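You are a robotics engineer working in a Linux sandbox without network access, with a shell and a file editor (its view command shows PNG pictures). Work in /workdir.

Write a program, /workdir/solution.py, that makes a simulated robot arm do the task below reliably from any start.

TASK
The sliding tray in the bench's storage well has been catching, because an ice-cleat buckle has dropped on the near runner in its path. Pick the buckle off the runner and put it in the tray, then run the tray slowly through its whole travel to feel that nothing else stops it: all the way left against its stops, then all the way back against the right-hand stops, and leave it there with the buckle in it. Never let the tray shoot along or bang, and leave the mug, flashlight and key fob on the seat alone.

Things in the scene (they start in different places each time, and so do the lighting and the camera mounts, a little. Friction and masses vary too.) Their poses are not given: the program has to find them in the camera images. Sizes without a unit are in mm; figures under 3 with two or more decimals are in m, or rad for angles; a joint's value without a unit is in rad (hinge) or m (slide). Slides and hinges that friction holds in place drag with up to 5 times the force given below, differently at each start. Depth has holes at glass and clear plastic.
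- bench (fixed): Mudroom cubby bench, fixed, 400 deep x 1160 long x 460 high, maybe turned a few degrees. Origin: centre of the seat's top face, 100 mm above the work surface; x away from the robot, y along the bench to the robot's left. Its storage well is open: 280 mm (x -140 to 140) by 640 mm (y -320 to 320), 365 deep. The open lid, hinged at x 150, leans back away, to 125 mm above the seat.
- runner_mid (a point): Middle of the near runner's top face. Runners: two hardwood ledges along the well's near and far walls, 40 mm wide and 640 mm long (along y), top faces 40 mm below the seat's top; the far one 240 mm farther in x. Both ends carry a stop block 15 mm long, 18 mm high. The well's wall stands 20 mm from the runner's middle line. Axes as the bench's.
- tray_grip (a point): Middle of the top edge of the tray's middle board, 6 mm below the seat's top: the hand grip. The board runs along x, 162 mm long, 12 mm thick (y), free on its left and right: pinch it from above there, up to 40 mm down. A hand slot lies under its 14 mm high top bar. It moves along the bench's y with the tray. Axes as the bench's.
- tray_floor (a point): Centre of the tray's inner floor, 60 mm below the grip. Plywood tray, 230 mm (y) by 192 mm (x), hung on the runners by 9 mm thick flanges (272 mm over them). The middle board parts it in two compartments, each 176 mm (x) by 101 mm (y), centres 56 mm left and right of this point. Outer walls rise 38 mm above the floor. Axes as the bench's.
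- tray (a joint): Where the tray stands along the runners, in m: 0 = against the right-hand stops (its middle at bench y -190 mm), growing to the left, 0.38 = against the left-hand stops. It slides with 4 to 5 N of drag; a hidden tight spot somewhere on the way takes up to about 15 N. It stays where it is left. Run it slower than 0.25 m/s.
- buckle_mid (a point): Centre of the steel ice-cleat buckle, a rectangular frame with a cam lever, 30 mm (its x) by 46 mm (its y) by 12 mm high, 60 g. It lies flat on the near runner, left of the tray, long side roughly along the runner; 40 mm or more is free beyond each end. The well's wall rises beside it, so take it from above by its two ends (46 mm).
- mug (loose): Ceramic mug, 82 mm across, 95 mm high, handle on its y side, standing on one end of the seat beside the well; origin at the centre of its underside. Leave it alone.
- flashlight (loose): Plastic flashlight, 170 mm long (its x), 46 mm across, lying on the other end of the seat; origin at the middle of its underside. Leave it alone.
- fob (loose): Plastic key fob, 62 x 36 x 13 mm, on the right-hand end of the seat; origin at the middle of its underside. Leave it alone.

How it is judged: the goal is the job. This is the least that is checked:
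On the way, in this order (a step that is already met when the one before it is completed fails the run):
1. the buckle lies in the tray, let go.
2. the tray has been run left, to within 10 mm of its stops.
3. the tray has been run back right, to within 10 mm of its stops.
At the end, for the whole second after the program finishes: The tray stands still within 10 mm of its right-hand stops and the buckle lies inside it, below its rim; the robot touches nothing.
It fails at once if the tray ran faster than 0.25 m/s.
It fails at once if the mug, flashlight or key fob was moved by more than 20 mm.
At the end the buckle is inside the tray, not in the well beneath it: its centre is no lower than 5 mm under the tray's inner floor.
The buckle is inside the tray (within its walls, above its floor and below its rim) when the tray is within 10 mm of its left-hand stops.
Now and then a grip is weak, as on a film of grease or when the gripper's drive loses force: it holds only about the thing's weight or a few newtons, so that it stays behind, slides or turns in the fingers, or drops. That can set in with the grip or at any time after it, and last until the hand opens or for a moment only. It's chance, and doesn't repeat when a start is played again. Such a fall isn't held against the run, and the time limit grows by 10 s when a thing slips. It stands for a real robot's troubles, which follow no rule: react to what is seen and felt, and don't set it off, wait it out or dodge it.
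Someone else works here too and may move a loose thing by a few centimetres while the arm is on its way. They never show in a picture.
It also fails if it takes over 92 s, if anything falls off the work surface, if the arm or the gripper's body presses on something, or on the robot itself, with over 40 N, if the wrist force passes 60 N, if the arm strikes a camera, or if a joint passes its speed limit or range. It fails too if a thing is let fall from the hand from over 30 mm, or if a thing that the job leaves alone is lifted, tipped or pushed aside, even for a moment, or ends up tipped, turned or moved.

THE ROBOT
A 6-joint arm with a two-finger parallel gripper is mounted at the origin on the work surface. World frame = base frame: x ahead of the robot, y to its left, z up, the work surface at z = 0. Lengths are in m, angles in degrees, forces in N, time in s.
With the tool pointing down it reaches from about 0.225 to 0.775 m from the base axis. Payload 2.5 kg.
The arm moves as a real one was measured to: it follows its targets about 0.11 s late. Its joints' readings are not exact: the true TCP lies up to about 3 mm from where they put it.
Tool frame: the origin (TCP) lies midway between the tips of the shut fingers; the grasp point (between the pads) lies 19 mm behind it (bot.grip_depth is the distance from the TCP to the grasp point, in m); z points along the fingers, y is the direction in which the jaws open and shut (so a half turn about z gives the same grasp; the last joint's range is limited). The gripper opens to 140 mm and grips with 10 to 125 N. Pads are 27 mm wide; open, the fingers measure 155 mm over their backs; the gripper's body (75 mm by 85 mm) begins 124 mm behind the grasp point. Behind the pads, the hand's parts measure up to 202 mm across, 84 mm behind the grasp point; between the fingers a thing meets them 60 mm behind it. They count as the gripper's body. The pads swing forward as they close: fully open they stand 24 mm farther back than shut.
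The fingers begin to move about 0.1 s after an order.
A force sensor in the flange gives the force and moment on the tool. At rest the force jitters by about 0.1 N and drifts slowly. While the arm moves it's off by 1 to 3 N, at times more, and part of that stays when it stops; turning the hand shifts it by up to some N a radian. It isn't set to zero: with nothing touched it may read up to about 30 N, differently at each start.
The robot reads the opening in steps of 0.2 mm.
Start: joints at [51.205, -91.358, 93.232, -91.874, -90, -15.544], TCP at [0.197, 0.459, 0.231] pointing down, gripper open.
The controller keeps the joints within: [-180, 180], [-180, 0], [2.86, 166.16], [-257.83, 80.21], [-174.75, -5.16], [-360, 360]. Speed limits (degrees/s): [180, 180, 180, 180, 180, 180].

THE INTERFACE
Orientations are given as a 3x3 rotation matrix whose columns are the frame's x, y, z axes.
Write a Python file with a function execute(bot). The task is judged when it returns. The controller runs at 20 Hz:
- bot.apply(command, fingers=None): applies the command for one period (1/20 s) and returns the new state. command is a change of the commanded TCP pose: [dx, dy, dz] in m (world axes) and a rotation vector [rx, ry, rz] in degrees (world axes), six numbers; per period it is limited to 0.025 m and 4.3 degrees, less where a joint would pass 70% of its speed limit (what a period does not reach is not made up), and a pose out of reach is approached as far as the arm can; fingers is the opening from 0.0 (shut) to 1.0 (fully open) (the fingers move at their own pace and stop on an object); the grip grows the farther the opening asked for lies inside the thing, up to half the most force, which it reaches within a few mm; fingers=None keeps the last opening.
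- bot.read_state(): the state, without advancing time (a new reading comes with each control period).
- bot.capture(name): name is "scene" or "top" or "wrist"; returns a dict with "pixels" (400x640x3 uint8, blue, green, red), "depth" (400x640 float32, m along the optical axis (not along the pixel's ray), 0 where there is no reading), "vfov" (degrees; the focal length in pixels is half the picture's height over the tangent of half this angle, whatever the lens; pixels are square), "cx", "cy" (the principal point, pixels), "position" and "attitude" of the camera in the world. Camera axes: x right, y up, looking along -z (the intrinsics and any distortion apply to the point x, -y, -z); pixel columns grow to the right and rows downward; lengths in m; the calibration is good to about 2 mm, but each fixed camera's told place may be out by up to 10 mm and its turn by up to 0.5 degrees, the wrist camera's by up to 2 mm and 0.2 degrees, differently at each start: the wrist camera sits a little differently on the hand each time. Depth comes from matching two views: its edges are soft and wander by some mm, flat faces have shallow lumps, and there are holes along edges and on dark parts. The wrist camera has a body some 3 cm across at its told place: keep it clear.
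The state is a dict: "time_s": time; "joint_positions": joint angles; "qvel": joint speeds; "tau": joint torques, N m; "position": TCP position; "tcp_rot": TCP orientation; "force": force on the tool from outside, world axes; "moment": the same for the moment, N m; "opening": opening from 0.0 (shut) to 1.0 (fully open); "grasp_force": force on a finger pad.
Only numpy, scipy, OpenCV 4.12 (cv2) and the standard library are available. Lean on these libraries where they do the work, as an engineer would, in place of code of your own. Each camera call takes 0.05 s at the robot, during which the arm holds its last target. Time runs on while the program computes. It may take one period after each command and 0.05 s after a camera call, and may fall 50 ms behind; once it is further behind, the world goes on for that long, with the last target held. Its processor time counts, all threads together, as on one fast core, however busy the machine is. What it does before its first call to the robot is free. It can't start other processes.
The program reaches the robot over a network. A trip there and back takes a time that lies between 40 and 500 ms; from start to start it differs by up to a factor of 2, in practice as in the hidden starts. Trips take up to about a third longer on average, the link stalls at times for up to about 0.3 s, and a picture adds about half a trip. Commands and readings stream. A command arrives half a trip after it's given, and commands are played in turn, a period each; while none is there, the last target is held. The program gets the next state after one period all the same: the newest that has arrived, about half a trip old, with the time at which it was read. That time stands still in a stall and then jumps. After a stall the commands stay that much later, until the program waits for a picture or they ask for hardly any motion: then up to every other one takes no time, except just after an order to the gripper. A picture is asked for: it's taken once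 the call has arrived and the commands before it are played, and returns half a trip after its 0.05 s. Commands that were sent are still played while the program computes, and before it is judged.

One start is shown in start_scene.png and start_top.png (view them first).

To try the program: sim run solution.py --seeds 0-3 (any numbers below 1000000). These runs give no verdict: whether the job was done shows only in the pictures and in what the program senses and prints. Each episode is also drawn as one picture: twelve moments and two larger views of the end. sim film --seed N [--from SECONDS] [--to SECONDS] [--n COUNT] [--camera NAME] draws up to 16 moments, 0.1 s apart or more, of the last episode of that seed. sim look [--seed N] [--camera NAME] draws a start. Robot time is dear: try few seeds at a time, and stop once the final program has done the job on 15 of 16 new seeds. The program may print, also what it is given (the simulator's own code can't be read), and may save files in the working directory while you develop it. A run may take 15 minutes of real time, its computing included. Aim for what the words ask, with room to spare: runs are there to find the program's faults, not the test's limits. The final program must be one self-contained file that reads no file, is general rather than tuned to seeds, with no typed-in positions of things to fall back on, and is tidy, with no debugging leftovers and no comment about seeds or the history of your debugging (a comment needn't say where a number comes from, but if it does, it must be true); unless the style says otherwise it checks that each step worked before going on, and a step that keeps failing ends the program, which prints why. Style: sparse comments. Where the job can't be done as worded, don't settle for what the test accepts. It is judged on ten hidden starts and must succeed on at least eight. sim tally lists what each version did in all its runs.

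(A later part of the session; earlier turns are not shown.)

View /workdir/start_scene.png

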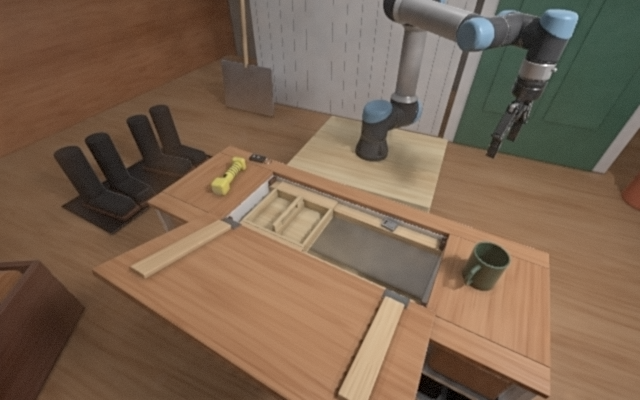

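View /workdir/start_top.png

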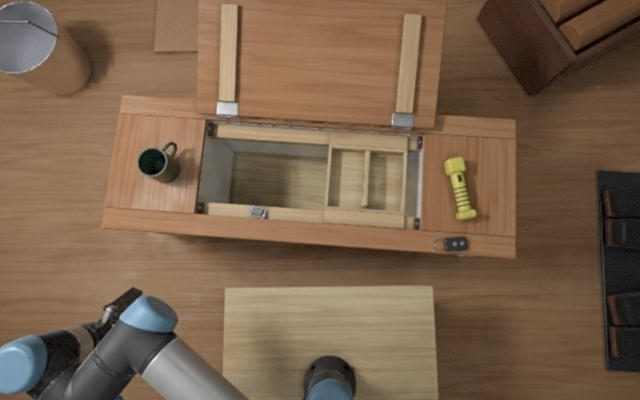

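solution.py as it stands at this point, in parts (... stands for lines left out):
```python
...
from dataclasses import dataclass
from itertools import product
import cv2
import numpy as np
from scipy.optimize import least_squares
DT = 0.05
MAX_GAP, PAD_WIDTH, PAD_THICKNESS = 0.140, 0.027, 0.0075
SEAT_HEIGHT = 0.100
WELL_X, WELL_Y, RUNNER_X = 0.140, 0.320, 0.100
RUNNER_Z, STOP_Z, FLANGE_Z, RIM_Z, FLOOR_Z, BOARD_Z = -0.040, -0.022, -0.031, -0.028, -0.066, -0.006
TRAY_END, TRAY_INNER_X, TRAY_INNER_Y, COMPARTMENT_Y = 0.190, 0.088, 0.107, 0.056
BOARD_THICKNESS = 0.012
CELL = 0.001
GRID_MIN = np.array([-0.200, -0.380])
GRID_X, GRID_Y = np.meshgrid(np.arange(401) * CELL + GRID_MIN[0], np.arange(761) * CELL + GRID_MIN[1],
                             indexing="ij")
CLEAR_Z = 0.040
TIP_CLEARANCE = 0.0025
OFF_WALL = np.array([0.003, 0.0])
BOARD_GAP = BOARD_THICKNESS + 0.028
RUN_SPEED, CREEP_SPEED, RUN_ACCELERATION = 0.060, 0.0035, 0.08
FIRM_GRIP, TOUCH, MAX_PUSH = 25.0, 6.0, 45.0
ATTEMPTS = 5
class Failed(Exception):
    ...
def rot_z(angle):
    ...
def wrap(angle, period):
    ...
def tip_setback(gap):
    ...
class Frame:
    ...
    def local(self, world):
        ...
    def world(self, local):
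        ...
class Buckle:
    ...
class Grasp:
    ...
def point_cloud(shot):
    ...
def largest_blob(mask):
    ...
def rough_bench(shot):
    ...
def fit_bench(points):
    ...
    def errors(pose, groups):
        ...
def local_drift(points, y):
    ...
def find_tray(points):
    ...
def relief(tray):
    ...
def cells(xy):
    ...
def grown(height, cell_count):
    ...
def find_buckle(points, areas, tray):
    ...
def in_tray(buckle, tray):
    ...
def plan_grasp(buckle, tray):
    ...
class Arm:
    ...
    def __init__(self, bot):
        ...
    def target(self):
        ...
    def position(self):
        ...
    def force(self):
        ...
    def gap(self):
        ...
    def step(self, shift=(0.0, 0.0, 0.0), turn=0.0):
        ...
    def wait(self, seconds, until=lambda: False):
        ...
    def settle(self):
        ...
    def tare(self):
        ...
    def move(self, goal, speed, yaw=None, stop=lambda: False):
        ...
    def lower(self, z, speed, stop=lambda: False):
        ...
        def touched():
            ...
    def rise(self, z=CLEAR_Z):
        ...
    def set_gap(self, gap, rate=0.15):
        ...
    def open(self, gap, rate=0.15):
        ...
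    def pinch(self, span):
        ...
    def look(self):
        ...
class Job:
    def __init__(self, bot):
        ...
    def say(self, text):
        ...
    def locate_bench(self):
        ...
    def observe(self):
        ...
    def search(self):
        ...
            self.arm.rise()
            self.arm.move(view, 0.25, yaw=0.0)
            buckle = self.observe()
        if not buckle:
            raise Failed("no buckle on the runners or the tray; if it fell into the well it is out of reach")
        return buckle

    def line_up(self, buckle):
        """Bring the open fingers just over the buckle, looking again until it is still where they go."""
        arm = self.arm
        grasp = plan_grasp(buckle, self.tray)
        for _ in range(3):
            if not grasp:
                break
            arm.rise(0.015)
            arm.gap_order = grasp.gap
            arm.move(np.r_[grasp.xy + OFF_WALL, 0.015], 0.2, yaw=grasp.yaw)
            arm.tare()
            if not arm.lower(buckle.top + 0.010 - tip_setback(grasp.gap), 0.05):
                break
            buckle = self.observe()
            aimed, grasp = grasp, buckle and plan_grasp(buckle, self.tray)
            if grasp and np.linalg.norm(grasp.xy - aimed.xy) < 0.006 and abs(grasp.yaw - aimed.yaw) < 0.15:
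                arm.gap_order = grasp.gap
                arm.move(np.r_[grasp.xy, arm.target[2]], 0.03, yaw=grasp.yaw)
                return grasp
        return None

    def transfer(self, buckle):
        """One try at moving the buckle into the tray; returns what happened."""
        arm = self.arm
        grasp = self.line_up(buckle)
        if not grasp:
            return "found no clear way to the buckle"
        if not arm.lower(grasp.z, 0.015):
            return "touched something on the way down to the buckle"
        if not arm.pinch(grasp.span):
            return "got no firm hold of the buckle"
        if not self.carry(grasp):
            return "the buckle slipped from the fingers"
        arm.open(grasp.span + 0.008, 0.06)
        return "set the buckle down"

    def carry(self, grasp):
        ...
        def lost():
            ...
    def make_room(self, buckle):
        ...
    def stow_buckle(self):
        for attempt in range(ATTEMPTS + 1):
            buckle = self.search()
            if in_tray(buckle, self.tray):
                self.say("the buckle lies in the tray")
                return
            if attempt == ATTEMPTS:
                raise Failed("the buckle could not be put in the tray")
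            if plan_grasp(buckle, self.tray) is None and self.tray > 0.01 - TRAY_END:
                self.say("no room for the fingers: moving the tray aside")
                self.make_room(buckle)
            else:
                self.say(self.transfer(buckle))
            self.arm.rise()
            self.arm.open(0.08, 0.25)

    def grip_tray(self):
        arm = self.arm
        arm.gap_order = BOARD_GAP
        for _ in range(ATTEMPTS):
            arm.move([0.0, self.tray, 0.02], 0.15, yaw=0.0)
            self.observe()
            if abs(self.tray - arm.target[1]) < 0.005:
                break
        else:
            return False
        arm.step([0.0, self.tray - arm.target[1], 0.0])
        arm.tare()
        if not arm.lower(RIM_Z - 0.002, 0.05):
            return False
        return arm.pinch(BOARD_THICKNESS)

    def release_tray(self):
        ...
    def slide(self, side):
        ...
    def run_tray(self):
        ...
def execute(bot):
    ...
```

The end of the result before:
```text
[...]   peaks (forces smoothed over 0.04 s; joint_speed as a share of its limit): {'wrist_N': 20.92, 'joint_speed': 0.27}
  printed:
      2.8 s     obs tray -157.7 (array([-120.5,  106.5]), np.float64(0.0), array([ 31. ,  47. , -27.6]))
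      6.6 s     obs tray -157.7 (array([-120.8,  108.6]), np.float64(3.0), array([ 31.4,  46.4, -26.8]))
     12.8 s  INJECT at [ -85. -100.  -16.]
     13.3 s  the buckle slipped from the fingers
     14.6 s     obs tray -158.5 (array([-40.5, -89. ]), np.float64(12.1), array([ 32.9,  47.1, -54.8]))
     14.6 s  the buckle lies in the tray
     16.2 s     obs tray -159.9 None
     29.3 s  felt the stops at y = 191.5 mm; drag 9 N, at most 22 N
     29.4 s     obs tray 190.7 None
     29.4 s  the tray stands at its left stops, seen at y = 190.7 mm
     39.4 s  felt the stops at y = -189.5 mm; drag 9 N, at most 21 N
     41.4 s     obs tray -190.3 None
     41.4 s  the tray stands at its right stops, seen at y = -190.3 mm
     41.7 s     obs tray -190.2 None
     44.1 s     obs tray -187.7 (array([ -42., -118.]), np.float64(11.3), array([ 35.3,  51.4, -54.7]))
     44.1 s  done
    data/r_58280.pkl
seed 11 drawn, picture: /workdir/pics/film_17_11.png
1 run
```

```bash
cd /workdir; python3 - <<'E'
s=open('solution.py').read()
def rep(a,b):
    global s
    assert s.count(a)==1,a
    s=s.replace(a,b)
def between(a,b,new):
    global s
    i=s.index(a); j=s.index(b,i); s=s[:i]+new+s[j:]
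between("    def line_up(self","    def transfer",'''    def line_up(self, aim, top):
        """Hover just over the buckle and look again; None if it is not where it was aimed for."""
        arm = self.arm
        arm.gap_order = aim.gap
        arm.move(np.r_[aim.xy + OFF_WALL, 0.015], 0.2, yaw=aim.yaw)
        arm.tare()
        if not arm.lower(top + 0.010 - tip_setback(aim.gap), 0.05):
            return None
        buckle = self.observe()
        grasp = buckle and plan_grasp(buckle, self.tray)
        if (not grasp or np.linalg.norm(grasp.xy - aim.xy) > 0.008 or abs(grasp.yaw - aim.yaw) > 0.25
                or abs(grasp.span - aim.span) > 0.007):
            return None
        arm.gap_order = grasp.gap
        arm.move(np.r_[grasp.xy, arm.target[2]], 0.03, yaw=grasp.yaw)
        return grasp

''')
rep("def transfer(self, buckle):","def transfer(self, aim, top):")
rep("grasp = self.line_up(buckle)","grasp = self.line_up(aim, top)")
rep('"found no clear way to the buckle"','"the buckle is not where it was seen"')
between("            if plan_grasp(buckle, self.tray) is None","    def grip_tray",'''            aim = plan_grasp(buckle, self.tray)
            if aim:
                self.say(self.transfer(aim, buckle.top))
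            elif self.tray > 0.01 - TRAY_END:
                self.say("no room for the fingers: moving the tray aside")
                self.make_room(buckle)
            else:
                raise Failed("the buckle lies where the fingers cannot take it")
            self.arm.rise()
            self.arm.open(MAX_GAP, 0.4)

''')
open('solution.py','w').write(s)
E
(cat solution.py; sed "s/b=oo(s); /b=oo(s); log['buckles'].append(1)\n        if len(log['buckles'])==1: b.xy[1]+=0.03\n        /" tail.py) > i1.py; sim run i1.py --seeds 12; sed -n '/^# Motion/,$p' solution.py
```

```text
seed 12: ran (54.6 s)
  peaks (forces smoothed over 0.04 s; joint_speed as a share of its limit): {'wrist_N': 25.63, 'joint_speed': 0.25}
  printed:
      3.0 s     obs tray -143.8 (array([-119.1,  134.6]), np.float64(9.0), array([ 33.2,  50.1, -27.2]))
      6.9 s     obs tray -143.8 (array([-119.8,  114. ]), np.float64(-82.9), array([ 29.5,  31. , -26.6]))
      6.9 s  the buckle is not where it was seen
      8.5 s     obs tray -143.8 (array([-119.5,  105.5]), np.float64(8.1), array([ 31.4,  47.5, -26.9]))
     11.3 s     obs tray -143.8 (array([-118.5,  105.3]), np.float64(6.9), array([ 30.5,  47.2, -27. ]))
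     23.3 s  set the buckle down
     25.0 s     obs tray -145.4 (array([ 16., -86.]), np.float64(0.0), array([ 32.,  48., -53.]))
     25.0 s  the buckle lies in the tray
     26.6 s     obs tray -146.5 (array([ 15.2, -86.5]), np.float64(2.4), array([ 31.6,  48.1, -53.1]))
     39.7 s  felt the stops at y = 190.3 mm; drag 13 N, at most 25 N
     39.7 s     obs tray 189.8 (array([ 18.7, 249.5]), np.float64(2.4), array([ 32.1,  46.6, -52.8]))
     39.7 s  the tray stands at its left stops, seen at y = 189.8 mm
     50.7 s  felt the stops at y = -190.7 mm; drag 12 N, at most 24 N
     52.7 s     obs tray -190.9 (array([  18., -131.]), np.float64(0.0), array([ 32. ,  48. , -53.2]))
     52.7 s  the tray stands at its right stops, seen at y = -190.9 mm
     52.7 s  done
    data/r_58851.pkl
seed 12 drawn, picture: /workdir/pics/film_18_12.png
1 run
# Motion

class Arm:
    """The downward-pointing hand, commanded and read in a chosen frame."""

    def __init__(self, bot):
        self.bot = bot
        self.state = bot.read_state()
        self.frame = Frame(np.zeros(3), 0.0)
        self.world_target = self.state["position"].copy()
        self.world_yaw = np.arctan2(self.state["tcp_rot"][1, 0], self.state["tcp_rot"][0, 0])
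        self.gap_order = MAX_GAP
        self.force_zero = self.state["force"].copy()
        self.camera_offset = 0.0
        self.stale = 0

    @property
    def target(self):
        return self.frame.local(self.world_target)

    @property
    def position(self):
        return self.frame.local(self.state["position"])

    @property
    def force(self):
        return (self.state["force"] - self.force_zero) @ rot_z(self.frame.yaw)

    @property
    def gap(self):
        return self.state["opening"] * MAX_GAP

    def step(self, shift=(0.0, 0.0, 0.0), turn=0.0):
        shift = rot_z(self.frame.yaw) @ shift
        self.world_target += shift
        self.world_yaw += turn
        state = self.bot.apply(np.r_[shift, 0.0, 0.0, np.degrees(turn)], self.gap_order / MAX_GAP)
        self.stale = self.stale + 1 if state["time_s"] <= self.state["time_s"] else 0
        self.state = state

    def wait(self, seconds, until=lambda: False):
        for _ in range(round(seconds / DT)):
            self.step()
            if until():
                return True
        return False

    def settle(self):
        self.wait(1.5, lambda: np.linalg.norm(self.position - self.target) < 0.002
                  and np.abs(self.state["qvel"]).max() < 0.4)

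    def tare(self):
        self.settle()
        readings = []
        for _ in range(3):
            self.step()
            readings.append(self.state["force"])
        self.force_zero = np.mean(readings, axis=0)

    def move(self, goal, speed, yaw=None, stop=lambda: False):
        """Smooth straight move; False if stop() cut it short."""
        shift = np.asarray(goal) - self.target
        turn = 0.0 if yaw is None else self.frame.yaw + yaw - self.world_yaw
        cruise = max(np.linalg.norm(shift) / speed, abs(turn) / 0.9)
        ramp = np.hanning(7 if speed < 0.15 else 13)[1:-1]
        profile = np.convolve(np.ones(max(1, int(np.ceil(cruise / DT)))), ramp)
        for share in profile / profile.sum():
            self.step(share * shift, share * turn)
            if stop():
                return False
        return True

    def lower(self, z, speed, stop=lambda: False):
        """Go down to z; on a touch or on stop(), back off at once and return False."""
        def touched():
            return np.linalg.norm(self.force) > TOUCH or stop()

        if self.move(np.r_[self.target[:2], z], speed, stop=touched):
            self.wait(1.5, lambda: touched() or abs(self.position[2] - z) < 0.0005)
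        if not touched():
            return True
        self.step([0.0, 0.0, min(self.position[2] + 0.001 - self.target[2], 0.02)])
        self.settle()
        return False

    def rise(self, z=CLEAR_Z):
        if self.target[2] < z - 0.001:
            self.move(np.r_[self.target[:2], z], 0.14)

    def set_gap(self, gap, rate=0.15):
        count = max(1, int(np.ceil(abs(gap - self.gap_order) / rate / DT)))
        for self.gap_order in np.linspace(self.gap_order, gap, count + 1)[1:]:
            self.step()

    def open(self, gap, rate=0.15):
        self.set_gap(gap, rate)
        if not self.wait(2.5, lambda: abs(self.gap - gap) < 0.002):
            raise Failed("the fingers do not open")

    def pinch(self, span):
        """Close gently on a thing about span wide, afresh if the grip is weak; False if it never holds."""
        opened = self.gap_order
        for _ in range(3):
            self.set_gap(max(span - 0.014, 0.0), 0.05)
            self.wait(0.8, lambda: self.state["grasp_force"] > FIRM_GRIP)
            self.wait(0.2)
            empty = self.gap < self.gap_order + 0.003
            if not empty and self.state["grasp_force"] > FIRM_GRIP:
                return True
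            self.open(opened, 0.08)
            if empty:
                break
        return False

    def look(self):
        """Wrist camera points and the area each covers, without the hand itself."""
        self.settle()
        points, areas = point_cloud(self.bot.capture("wrist"))
        rotation = self.state["tcp_rot"]
        x, y, z = np.moveaxis((points - self.state["position"]) @ rotation, -1, 0)
        tip, half_gap = -tip_setback(self.gap), self.gap / 2
        pads = (np.abs(x) < 0.016) & (z < tip + 0.001) & (np.abs(np.abs(y) - half_gap - 0.004) < 0.009)
        if self.gap > 0.13:
            faces = pads & (z < tip - 0.01) & (z > tip - 0.055) & (np.abs(x) < 0.009)
            left, right = y[faces & (y < 0)], y[faces & (y > 0)]
            if min(len(left), len(right)) > 100:
                self.camera_offset = (np.median(left) + np.median(right)) / 2
        hand = pads | ((np.abs(x) < 0.045) & (z < -0.06) & (np.abs(y) < 0.11))
        keep = np.isfinite(areas) & (cv2.dilate(hand.astype(np.uint8), np.ones((11, 11))) == 0)
        return self.frame.local(points[keep] - self.camera_offset * rotation[:, 1]), areas[keep]


# The job

class Job:
    def __init__(self, bot):
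        self.arm = Arm(bot)
        self.tray = None

    def say(self, text):
        print(f"{self.arm.state['time_s']:5.1f} s  {text}")

    def locate_bench(self):
        arm = self.arm
        for _ in range(ATTEMPTS):
            bench = rough_bench(arm.bot.capture("top"))
            if bench:
                break
        else:
            raise Failed("the top camera does not show the bench")
        arm.frame = bench
        for attempt in range(ATTEMPTS):
            arm.move([-0.09, 0.0, 0.20 + 0.02 * attempt], 0.35, yaw=0.0)
            fit = fit_bench(arm.look()[0])
            if fit:
                arm.frame = Frame(bench.world(fit.origin), bench.yaw + fit.yaw)
                return
        raise Failed("the well's walls cannot be made out")

    def observe(self):
        """Update the places of the bench and the tray, and return the buckle, if it is in view."""
        arm = self.arm
        points, areas = arm.look()
        drift = local_drift(points, arm.target[1])
        arm.frame = Frame(arm.frame.world(drift), arm.frame.yaw)
        points -= drift
        tray = find_tray(points)
        if tray is not None:
            self.tray = tray
        return None if self.tray is None else find_buckle(points, areas, self.tray)

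    def search(self):
        buckle = self.observe()
        for view in ([-0.09, 0.0, 0.16], [-0.11, 0.15, 0.10], [-0.08, -0.15, 0.10]):
            if buckle:
                break
            self.arm.rise()
            self.arm.move(view, 0.25, yaw=0.0)
            buckle = self.observe()
        if not buckle:
            raise Failed("no buckle on the runners or the tray; if it fell into the well it is out of reach")
        return buckle

    def line_up(self, aim, top):
        """Hover just over the buckle and look again; None if it is not where it was aimed for."""
        arm = self.arm
        arm.gap_order = aim.gap
        arm.move(np.r_[aim.xy + OFF_WALL, 0.015], 0.2, yaw=aim.yaw)
        arm.tare()
        if not arm.lower(top + 0.010 - tip_setback(aim.gap), 0.05):
            return None
        buckle = self.observe()
        grasp = buckle and plan_grasp(buckle, self.tray)
        if (not grasp or np.linalg.norm(grasp.xy - aim.xy) > 0.008 or abs(grasp.yaw - aim.yaw) > 0.25
                or abs(grasp.span - aim.span) > 0.007):
            return None
        arm.gap_order = grasp.gap
        arm.move(np.r_[grasp.xy, arm.target[2]], 0.03, yaw=grasp.yaw)
        return grasp

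    def transfer(self, aim, top):
        """One try at moving the buckle into the tray; returns what happened."""
        arm = self.arm
        grasp = self.line_up(aim, top)
        if not grasp:
            return "the buckle is not where it was seen"
        if not arm.lower(grasp.z, 0.015):
            return "touched something on the way down to the buckle"
        if not arm.pinch(grasp.span):
            return "got no firm hold of the buckle"
        if not self.carry(grasp):
            return "the buckle slipped from the fingers"
        arm.open(grasp.span + 0.008, 0.06)
        return "set the buckle down"

    def carry(self, grasp):
        arm = self.arm
        held = arm.gap

        def lost():
            return arm.gap < held - 0.002 and arm.state["grasp_force"] < 1.0

        # Stay low over the runner and the flange, never over the open well.
        x, y = grasp.xy + OFF_WALL
        z = max(grasp.z, RIM_Z) + 0.012
        bay = self.tray + np.copysign(COMPARTMENT_Y + 0.002, y - self.tray)
        for goal, speed, yaw in (([x, y, z], 0.05, None), ([x, bay, z], 0.12, None),
                                 ([0.02, bay, z], 0.12, 0.0)):
            if not arm.move(goal, speed, yaw, stop=lost):
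                return False
        arm.tare()
        if lost():
            return False
        rest = FLOOR_Z + TIP_CLEARANCE + 0.0015 - tip_setback(held)
        if not arm.lower(rest + 0.016, 0.05, stop=lost):
            arm.tare()
        if not lost():
            arm.lower(rest, 0.009, stop=lost)
        return not lost()

    def make_room(self, buckle):
        arm = self.arm
        if self.grip_tray():
            x, y, z = arm.target
            arm.move([x, max(y - 0.035, 0.004 - TRAY_END), z], 0.04)
        self.release_tray()
        arm.move([-0.10, buckle.xy[1], CLEAR_Z], 0.2)

    def stow_buckle(self):
        for attempt in range(ATTEMPTS + 1):
            buckle = self.search()
            if in_tray(buckle, self.tray):
                self.say("the buckle lies in the tray")
                return
            if attempt == ATTEMPTS:
                raise Failed("the buckle could not be put in the tray")
            aim = plan_grasp(buckle, self.tray)
            if aim:
                self.say(self.transfer(aim, buckle.top))
            elif self.tray > 0.01 - TRAY_END:
                self.say("no room for the fingers: moving the tray aside")
                self.make_room(buckle)
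            else:
                raise Failed("the buckle lies where the fingers cannot take it")
            self.arm.rise()
            self.arm.open(MAX_GAP, 0.4)

    def grip_tray(self):
        arm = self.arm
        arm.gap_order = BOARD_GAP
        for _ in range(ATTEMPTS):
            arm.move([0.0, self.tray, 0.02], 0.15, yaw=0.0)
            self.observe()
            if abs(self.tray - arm.target[1]) < 0.005:
                break
        else:
            return False
        arm.step([0.0, self.tray - arm.target[1], 0.0])
        arm.tare()
        if not arm.lower(RIM_Z - 0.002, 0.05):
            return False
        return arm.pinch(BOARD_THICKNESS)

    def release_tray(self):
        self.arm.open(max(BOARD_GAP, self.arm.gap_order), 0.06)
        self.arm.rise(0.02)

    def slide(self, side):
        """Run the held tray against its left (+1) or right (-1) stops; returns a complaint or None."""
        arm = self.arm
        held = arm.gap
        speed, drags = 0.0, []
        while True:
            push = -side * arm.force[1]
            if arm.gap > held + 0.004:
                # Let go at once, or fingers that regain their force would snatch the tray along.
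                arm.gap_order = 0.09
                return "the grip on the tray gave way"
            if push > MAX_PUSH:
                arm.step([0.0, arm.position[1] - arm.target[1], 0.0])
                return "something stops the tray"
            to_go = TRAY_END - side * arm.target[1]
            read_to_go = TRAY_END - side * arm.position[1]
            if read_to_go > 0.004 or not drags:
                drags.append(push)
            elif push > max(np.median(drags[-12:]), 4.0) + 7.0:
                break
            if read_to_go < -0.008:
                return "felt no stops where they should be"
            braking = np.sqrt(CREEP_SPEED ** 2 + RUN_ACCELERATION * max(to_go - 0.004, 0.0))
            speed = min(RUN_SPEED, braking, speed + RUN_ACCELERATION * DT)
            if arm.stale > 1 and to_go < 0.02:
                speed = 0.0
            # Give way across the runners so that small errors of direction build no force.
            strain = arm.force - np.clip(arm.force, -3.0, 3.0)
            arm.step(np.array([1e-4 * strain[0], side * speed, 5e-5 * strain[2]]) * DT)
        arm.step([0.0, arm.position[1] - arm.target[1], 0.0])
        arm.wait(0.5)
        self.say(f"felt the stops at y = {arm.position[1] * 1000:.1f} mm; drag {np.median(drags):.0f} N, "
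                 f"at most {max(drags):.0f} N")
        return None

    def run_tray(self):
        holding = False
        for side, name in ((1, "left"), (-1, "right")):
            for _ in range(ATTEMPTS):
                holding = holding or self.grip_tray()
                trouble = self.slide(side) if holding else "could not pinch the tray's board"
                if trouble or side < 0:
                    self.release_tray()
                    holding = False
                buckle = self.observe()
                if not trouble and abs(self.tray - side * TRAY_END) < 0.006:
                    break
                self.say(trouble or f"the tray is short of its {name} stops")
                if holding:
                    self.release_tray()
                    holding = False
            else:
                raise Failed(f"the tray could not be run to its {name} stops")
            self.say(f"the tray stands at its {name} stops, seen at y = {self.tray * 1000:.1f} mm")
        if not in_tray(buckle or self.search(), self.tray):
            raise Failed("the buckle is no longer in the tray")


def execute(bot):
    job = Job(bot)
    try:
        job.locate_bench()
        job.stow_buckle()
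        job.run_tray()
        job.say("done")
    except Failed as reason:
        job.say(f"giving up: {reason}")
        job.arm.rise()
    job.arm.settle()
```

```bash
cd /workdir; python3 - <<'E'
s=open('solution.py').read()
s=s.replace("""        for self.gap_order in np.linspace(self.gap_order, gap, count + 1)[1:]:
            self.step()""","""        for order in np.linspace(self.gap_order, gap, count + 1)[1:]:
            self.gap_order = order
            self.step()""").replace("def set_gap(self, gap, rate=0.15)","def set_gap(self, gap, rate)").replace("def open(self, gap, rate=0.15)","def open(self, gap, rate)")
open('solution.py','w').write(s)
E
sim run solution.py --seeds 100-107
```

```text
seed 100: ran (49.84 s)
  peaks (forces smoothed over 0.04 s; joint_speed as a share of its limit): {'wrist_N': 24.47, 'joint_speed': 0.26}
  printed:
     19.5 s  set the buckle down
     21.2 s  the buckle lies in the tray
     35.1 s  felt the stops at y = 191.0 mm; drag 13 N, at most 24 N
     35.2 s  the tray stands at its left stops, seen at y = 190.6 mm
     45.9 s  felt the stops at y = -190.0 mm; drag 12 N, at most 24 N
     47.9 s  the tray stands at its right stops, seen at y = -190.3 mm
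     47.9 s  done
seed 101: ran (50.48 s)
  peaks (forces smoothed over 0.04 s; joint_speed as a share of its limit): {'wrist_N': 23.54, 'joint_speed': 0.26}
  printed:
     19.6 s  set the buckle down
     21.4 s  the buckle lies in the tray
     36.0 s  felt the stops at y = 190.8 mm; drag 13 N, at most 24 N
     36.0 s  the tray stands at its left stops, seen at y = 190.2 mm
     46.5 s  felt the stops at y = -190.0 mm; drag 11 N, at most 23 N
     48.6 s  the tray stands at its right stops, seen at y = -190.5 mm
     48.6 s  done
seed 102: ran (49.11 s)
  peaks (forces smoothed over 0.04 s; joint_speed as a share of its limit): {'wrist_N': 22.02, 'joint_speed': 0.26}
  printed:
     19.5 s  set the buckle down
     21.2 s  the buckle lies in the tray
     35.1 s  felt the stops at y = 191.1 mm; drag 6 N, at most 18 N
     35.1 s  the tray stands at its left stops, seen at y = 190.1 mm
     45.2 s  felt the stops at y = -189.8 mm; drag 4 N, at most 16 N
     47.2 s  the tray stands at its right stops, seen at y = -190.5 mm
     47.2 s  done
seed 103: ran (49.67 s)
  peaks (forces smoothed over 0.04 s; joint_speed as a share of its limit): {'wrist_N': 26.9, 'joint_speed': 0.27}
  printed:
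     19.7 s  set the buckle down
     21.3 s  the buckle lies in the tray
     35.0 s  felt the stops at y = 190.5 mm; drag 12 N, at most 22 N
     35.1 s  the tray stands at its left stops, seen at y = 190.0 mm
     45.7 s  felt the stops at y = -190.3 mm; drag 12 N, at most 23 N
     47.9 s  the tray stands at its right stops, seen at y = -190.8 mm
     47.9 s  done
seed 104: ran (51.23 s)
  peaks (forces smoothed over 0.04 s; joint_speed as a share of its limit): {'wrist_N': 26.67, 'joint_speed': 0.26}
  printed:
     19.6 s  set the buckle down
     21.4 s  the buckle lies in the tray
     36.4 s  felt the stops at y = 190.7 mm; drag 13 N, at most 25 N
     36.4 s  the tray stands at its left stops, seen at y = 190.0 mm
     47.1 s  felt the stops at y = -190.3 mm; drag 12 N, at most 25 N
     49.3 s  the tray stands at its right stops, seen at y = -191.0 mm
     49.3 s  done
seed 105: ran (54.38 s)
  peaks (forces smoothed over 0.04 s; joint_speed as a share of its limit): {'wrist_N': 22.84, 'joint_speed': 0.25}
  printed:
     20.1 s  set the buckle down
     21.9 s  the buckle lies in the tray
     36.5 s  felt the stops at y = 190.6 mm; drag 7 N, at most 18 N
     36.6 s  the tray stands at its left stops, seen at y = 190.1 mm
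     47.2 s  felt the stops at y = -190.3 mm; drag 7 N, at most 20 N
     49.3 s  the tray stands at its right stops, seen at y = -190.5 mm
     52.4 s  done
seed 106: ran (48.91 s)
  peaks (forces smoothed over 0.04 s; joint_speed as a share of its limit): {'wrist_N': 26.66, 'joint_speed': 0.27}
  printed:
     18.7 s  set the buckle down
     20.5 s  the buckle lies in the tray
     34.0 s  felt the stops at y = 189.8 mm; drag 13 N, at most 23 N
     34.0 s  the tray stands at its left stops, seen at y = 189.4 mm
     45.1 s  felt the stops at y = -191.0 mm; drag 12 N, at most 25 N
     47.0 s  the tray stands at its right stops, seen at y = -191.1 mm
     47.0 s  done
seed 107: ran (52.44 s)
  peaks (forces smoothed over 0.04 s; joint_speed as a share of its limit): {'wrist_N': 27.68, 'joint_speed': 0.27}
  printed:
     21.0 s  set the buckle down
     22.8 s  the buckle lies in the tray
     37.4 s  felt the stops at y = 189.8 mm; drag 13 N, at most 24 N
     37.4 s  the tray stands at its left stops, seen at y = 189.1 mm
     48.4 s  felt the stops at y = -191.0 mm; drag 12 N, at most 25 N
     50.4 s  the tray stands at its right stops, seen at y = -191.4 mm
     50.4 s  done
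seed 100 drawn, picture: /workdir/pics/film_26_100.png
seed 101 drawn, picture: /workdir/pics/film_26_101.png
seed 102 drawn, picture: /workdir/pics/film_26_102.png
seed 103 drawn, picture: /workdir/pics/film_26_103.png
seed 104 drawn, picture: /workdir/pics/film_26_104.png
seed 105 drawn, picture: /workdir/pics/film_26_105.png
seed 106 drawn, picture: /workdir/pics/film_26_106.png
seed 107 drawn, picture: /workdir/pics/film_26_107.png
8 run
```

View /workdir/pics/film_26_105.png

```bash
cd /workdir; sim run solution.py --seeds 108-115
```

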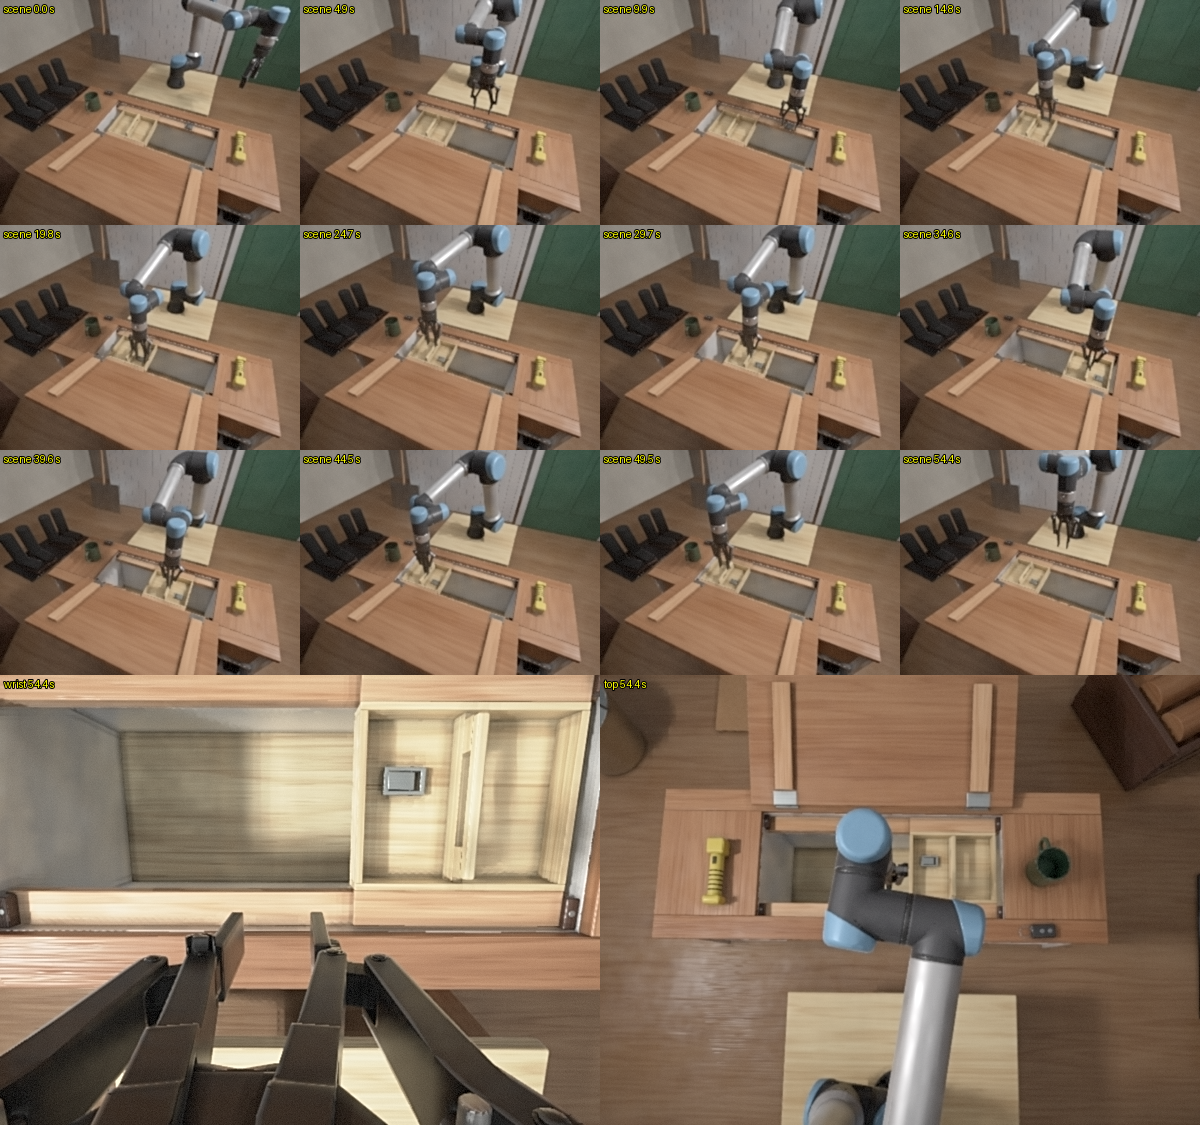

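```text
seed 108: ran (52.29 s)
  peaks (forces smoothed over 0.04 s; joint_speed as a share of its limit): {'wrist_N': 23.49, 'joint_speed': 0.25}
  printed:
     20.9 s  set the buckle down
     22.6 s  the buckle lies in the tray
     37.6 s  felt the stops at y = 191.0 mm; drag 8 N, at most 19 N
     37.6 s  the tray stands at its left stops, seen at y = 190.5 mm
     48.1 s  felt the stops at y = -189.9 mm; drag 9 N, at most 21 N
     50.3 s  the tray stands at its right stops, seen at y = -190.2 mm
     50.3 s  done
seed 109: ran (49.07 s)
  peaks (forces smoothed over 0.04 s; joint_speed as a share of its limit): {'wrist_N': 21.2, 'joint_speed': 0.26}
  printed:
     19.2 s  set the buckle down
     20.9 s  the buckle lies in the tray
     35.0 s  felt the stops at y = 191.1 mm; drag 8 N, at most 20 N
     35.1 s  the tray stands at its left stops, seen at y = 190.6 mm
     45.3 s  felt the stops at y = -189.8 mm; drag 8 N, at most 20 N
     47.3 s  the tray stands at its right stops, seen at y = -190.3 mm
     47.3 s  done
seed 110: ran (49.5 s)
  peaks (forces smoothed over 0.04 s; joint_speed as a share of its limit): {'wrist_N': 20.67, 'joint_speed': 0.26}
  printed:
     19.4 s  set the buckle down
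     21.1 s  the buckle lies in the tray
     35.3 s  felt the stops at y = 190.4 mm; drag 9 N, at most 22 N
     35.4 s  the tray stands at its left stops, seen at y = 189.7 mm
     45.8 s  felt the stops at y = -190.5 mm; drag 8 N, at most 20 N
     47.7 s  the tray stands at its right stops, seen at y = -191.0 mm
     47.7 s  done
seed 111: ran (50.55 s)
  peaks (forces smoothed over 0.04 s; joint_speed as a share of its limit): {'wrist_N': 29.17, 'joint_speed': 0.28}
  printed:
     20.1 s  set the buckle down
     21.8 s  the buckle lies in the tray
     35.8 s  felt the stops at y = 190.6 mm; drag 13 N, at most 23 N
     35.8 s  the tray stands at its left stops, seen at y = 189.9 mm
     46.5 s  felt the stops at y = -190.2 mm; drag 12 N, at most 24 N
     48.7 s  the tray stands at its right stops, seen at y = -190.6 mm
     48.7 s  done
seed 112: ran (49.92 s)
  peaks (forces smoothed over 0.04 s; joint_speed as a share of its limit): {'wrist_N': 22.36, 'joint_speed': 0.26}
  printed:
     19.1 s  set the buckle down
     20.9 s  the buckle lies in the tray
     35.4 s  felt the stops at y = 190.3 mm; drag 10 N, at most 22 N
     35.4 s  the tray stands at its left stops, seen at y = 189.7 mm
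     46.0 s  felt the stops at y = -190.7 mm; drag 9 N, at most 21 N
     48.1 s  the tray stands at its right stops, seen at y = -191.0 mm
     48.1 s  done
seed 113: ran (51.25 s)
  peaks (forces smoothed over 0.04 s; joint_speed as a share of its limit): {'wrist_N': 26.0, 'joint_speed': 0.28}
  printed:
     19.9 s  set the buckle down
     21.7 s  the buckle lies in the tray
     36.5 s  felt the stops at y = 191.0 mm; drag 12 N, at most 23 N
     36.5 s  the tray stands at its left stops, seen at y = 190.4 mm
     47.2 s  felt the stops at y = -189.8 mm; drag 12 N, at most 25 N
     49.3 s  the tray stands at its right stops, seen at y = -190.1 mm
     49.3 s  done
seed 114: ran (48.2 s)
  peaks (forces smoothed over 0.04 s; joint_speed as a share of its limit): {'wrist_N': 26.03, 'joint_speed': 0.28}
  printed:
     18.5 s  set the buckle down
     20.2 s  the buckle lies in the tray
     34.0 s  felt the stops at y = 190.5 mm; drag 13 N, at most 25 N
     34.1 s  the tray stands at its left stops, seen at y = 190.2 mm
     44.5 s  felt the stops at y = -190.2 mm; drag 12 N, at most 25 N
     46.5 s  the tray stands at its right stops, seen at y = -190.4 mm
     46.5 s  done
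seed 115: ran (52.33 s)
  peaks (forces smoothed over 0.04 s; joint_speed as a share of its limit): {'wrist_N': 27.03, 'joint_speed': 0.26}
  printed:
     20.3 s  set the buckle down
     22.2 s  the buckle lies in the tray
     37.5 s  felt the stops at y = 190.5 mm; drag 12 N, at most 23 N
     37.5 s  the tray stands at its left stops, seen at y = 190.2 mm
     48.3 s  felt the stops at y = -190.3 mm; drag 13 N, at most 26 N
     50.4 s  the tray stands at its right stops, seen at y = -190.7 mm
     50.4 s  done
seed 108 drawn, picture: /workdir/pics/film_34_108.png
seed 109 drawn, picture: /workdir/pics/film_34_109.png
seed 110 drawn, picture: /workdir/pics/film_34_110.png
seed 111 drawn, picture: /workdir/pics/film_34_111.png
seed 112 drawn, picture: /workdir/pics/film_34_112.png
seed 113 drawn, picture: /workdir/pics/film_34_113.png
seed 114 drawn, picture: /workdir/pics/film_34_114.png
seed 115 drawn, picture: /workdir/pics/film_34_115.png
8 run
```

```bash
cd /workdir; python3 -c "
import cv2,glob,numpy as np
ims=[cv2.resize(cv2.imread(glob.glob('pics/film_*_%d.png'%s)[0])[675:,:600],(440,330)) for s in range(100,116)]
cv2.imwrite('a.png',np.vstack([np.hstack(ims[i:i+4]) for i in range(0,16,4)]))"; sim tally; rm -f i1.py i2.py i3.py dev.py; grep -n "#" solution.py
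```

View /workdir/a.png

```text
version 1, probe.py: 3 runs, on seeds 0-2; peak wrist force 0 N, highest fall 0 mm, largest shift of a thing to be left alone 0 mm
version 2, probe.py: 2 runs, on seeds 0-1; peak wrist force 59 N, highest fall 0 mm, largest shift of a thing to be left alone 0 mm
version 3, dev.py: 2 runs, on seeds 0-1; peak wrist force 25 N, highest fall 0 mm, largest shift of a thing to be left alone 0 mm
version 4, dev.py: 4 runs, on seeds 2-5; peak wrist force 26 N, highest fall 0 mm, largest shift of a thing to be left alone 0 mm
version 5, i1.py: 1 runs, on seeds 6; peak wrist force 25 N, highest fall 0 mm, largest shift of a thing to be left alone 0 mm
version 6, i2.py: 1 runs, on seeds 7; peak wrist force 24 N, highest fall 14 mm, largest shift of a thing to be left alone 0 mm
version 7, i3.py: 1 runs, on seeds 8; peak wrist force 21 N, highest fall 6 mm, largest shift of a thing to be left alone 0 mm
version 8, i1.py: 1 runs, on seeds 9; peak wrist force 23 N, highest fall 6 mm, largest shift of a thing to be left alone 0 mm
version 9, i2.py: 1 runs, on seeds 10; peak wrist force 24 N, highest fall 14 mm, largest shift of a thing to be left alone 0 mm
version 10, i3.py: 1 runs, on seeds 11; peak wrist force 21 N, highest fall 8 mm, largest shift of a thing to be left alone 0 mm
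version 11, i1.py: 1 runs, on seeds 12; peak wrist force 26 N, highest fall 0 mm, largest shift of a thing to be left alone 0 mm
version 12, solution.py as it stands: 16 runs, on seeds 100-115; peak wrist force 29 N, highest fall 0 mm, largest shift of a thing to be left alone 0 mm
83:# Perception
228:# Motion
361:# The job
451:        # Stay low over the runner and the flange, never over the open well.
524:                # Let go at once, or fingers that regain their force would snatch the tray along.
542:            # Give way across the runners so that small errors of direction build no force.
```

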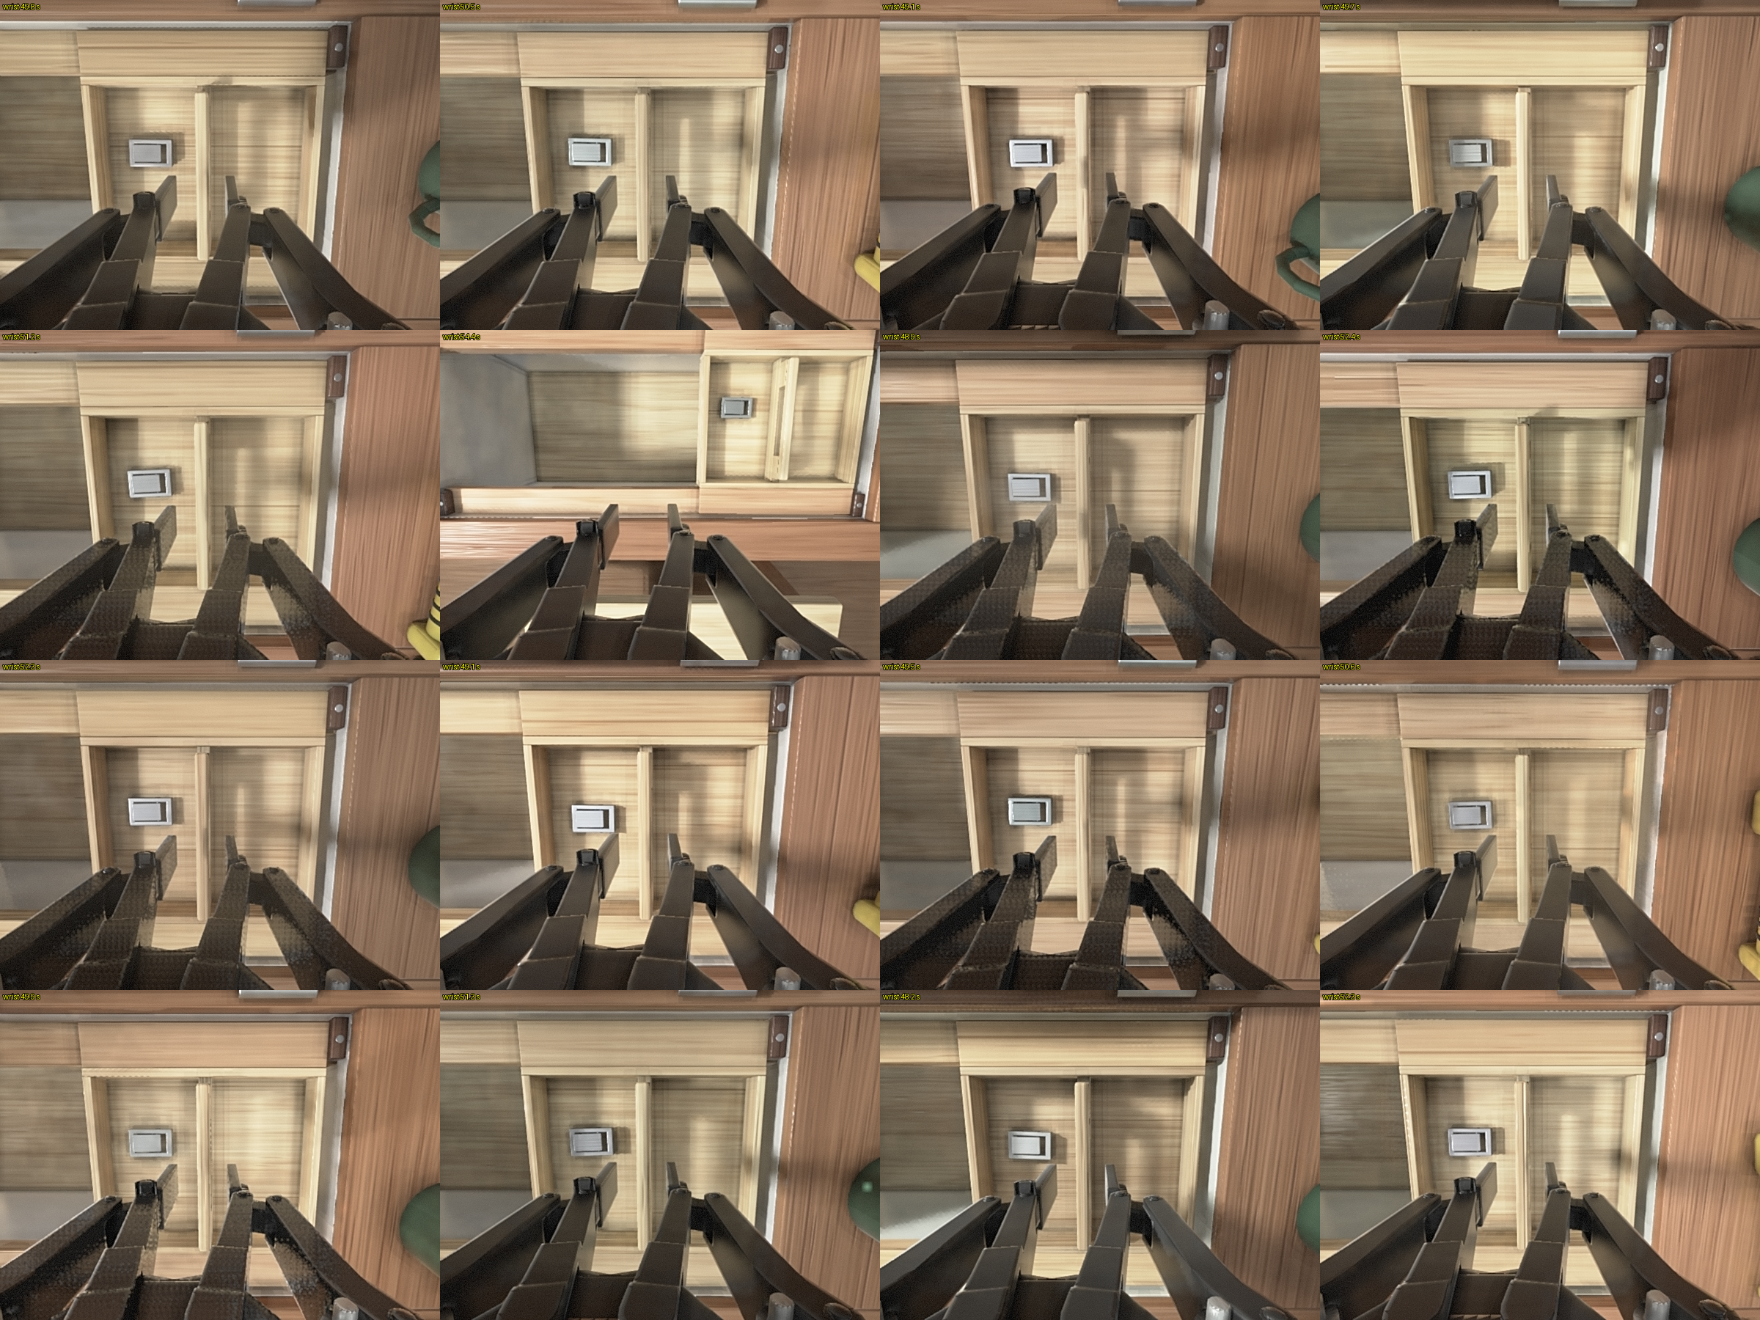

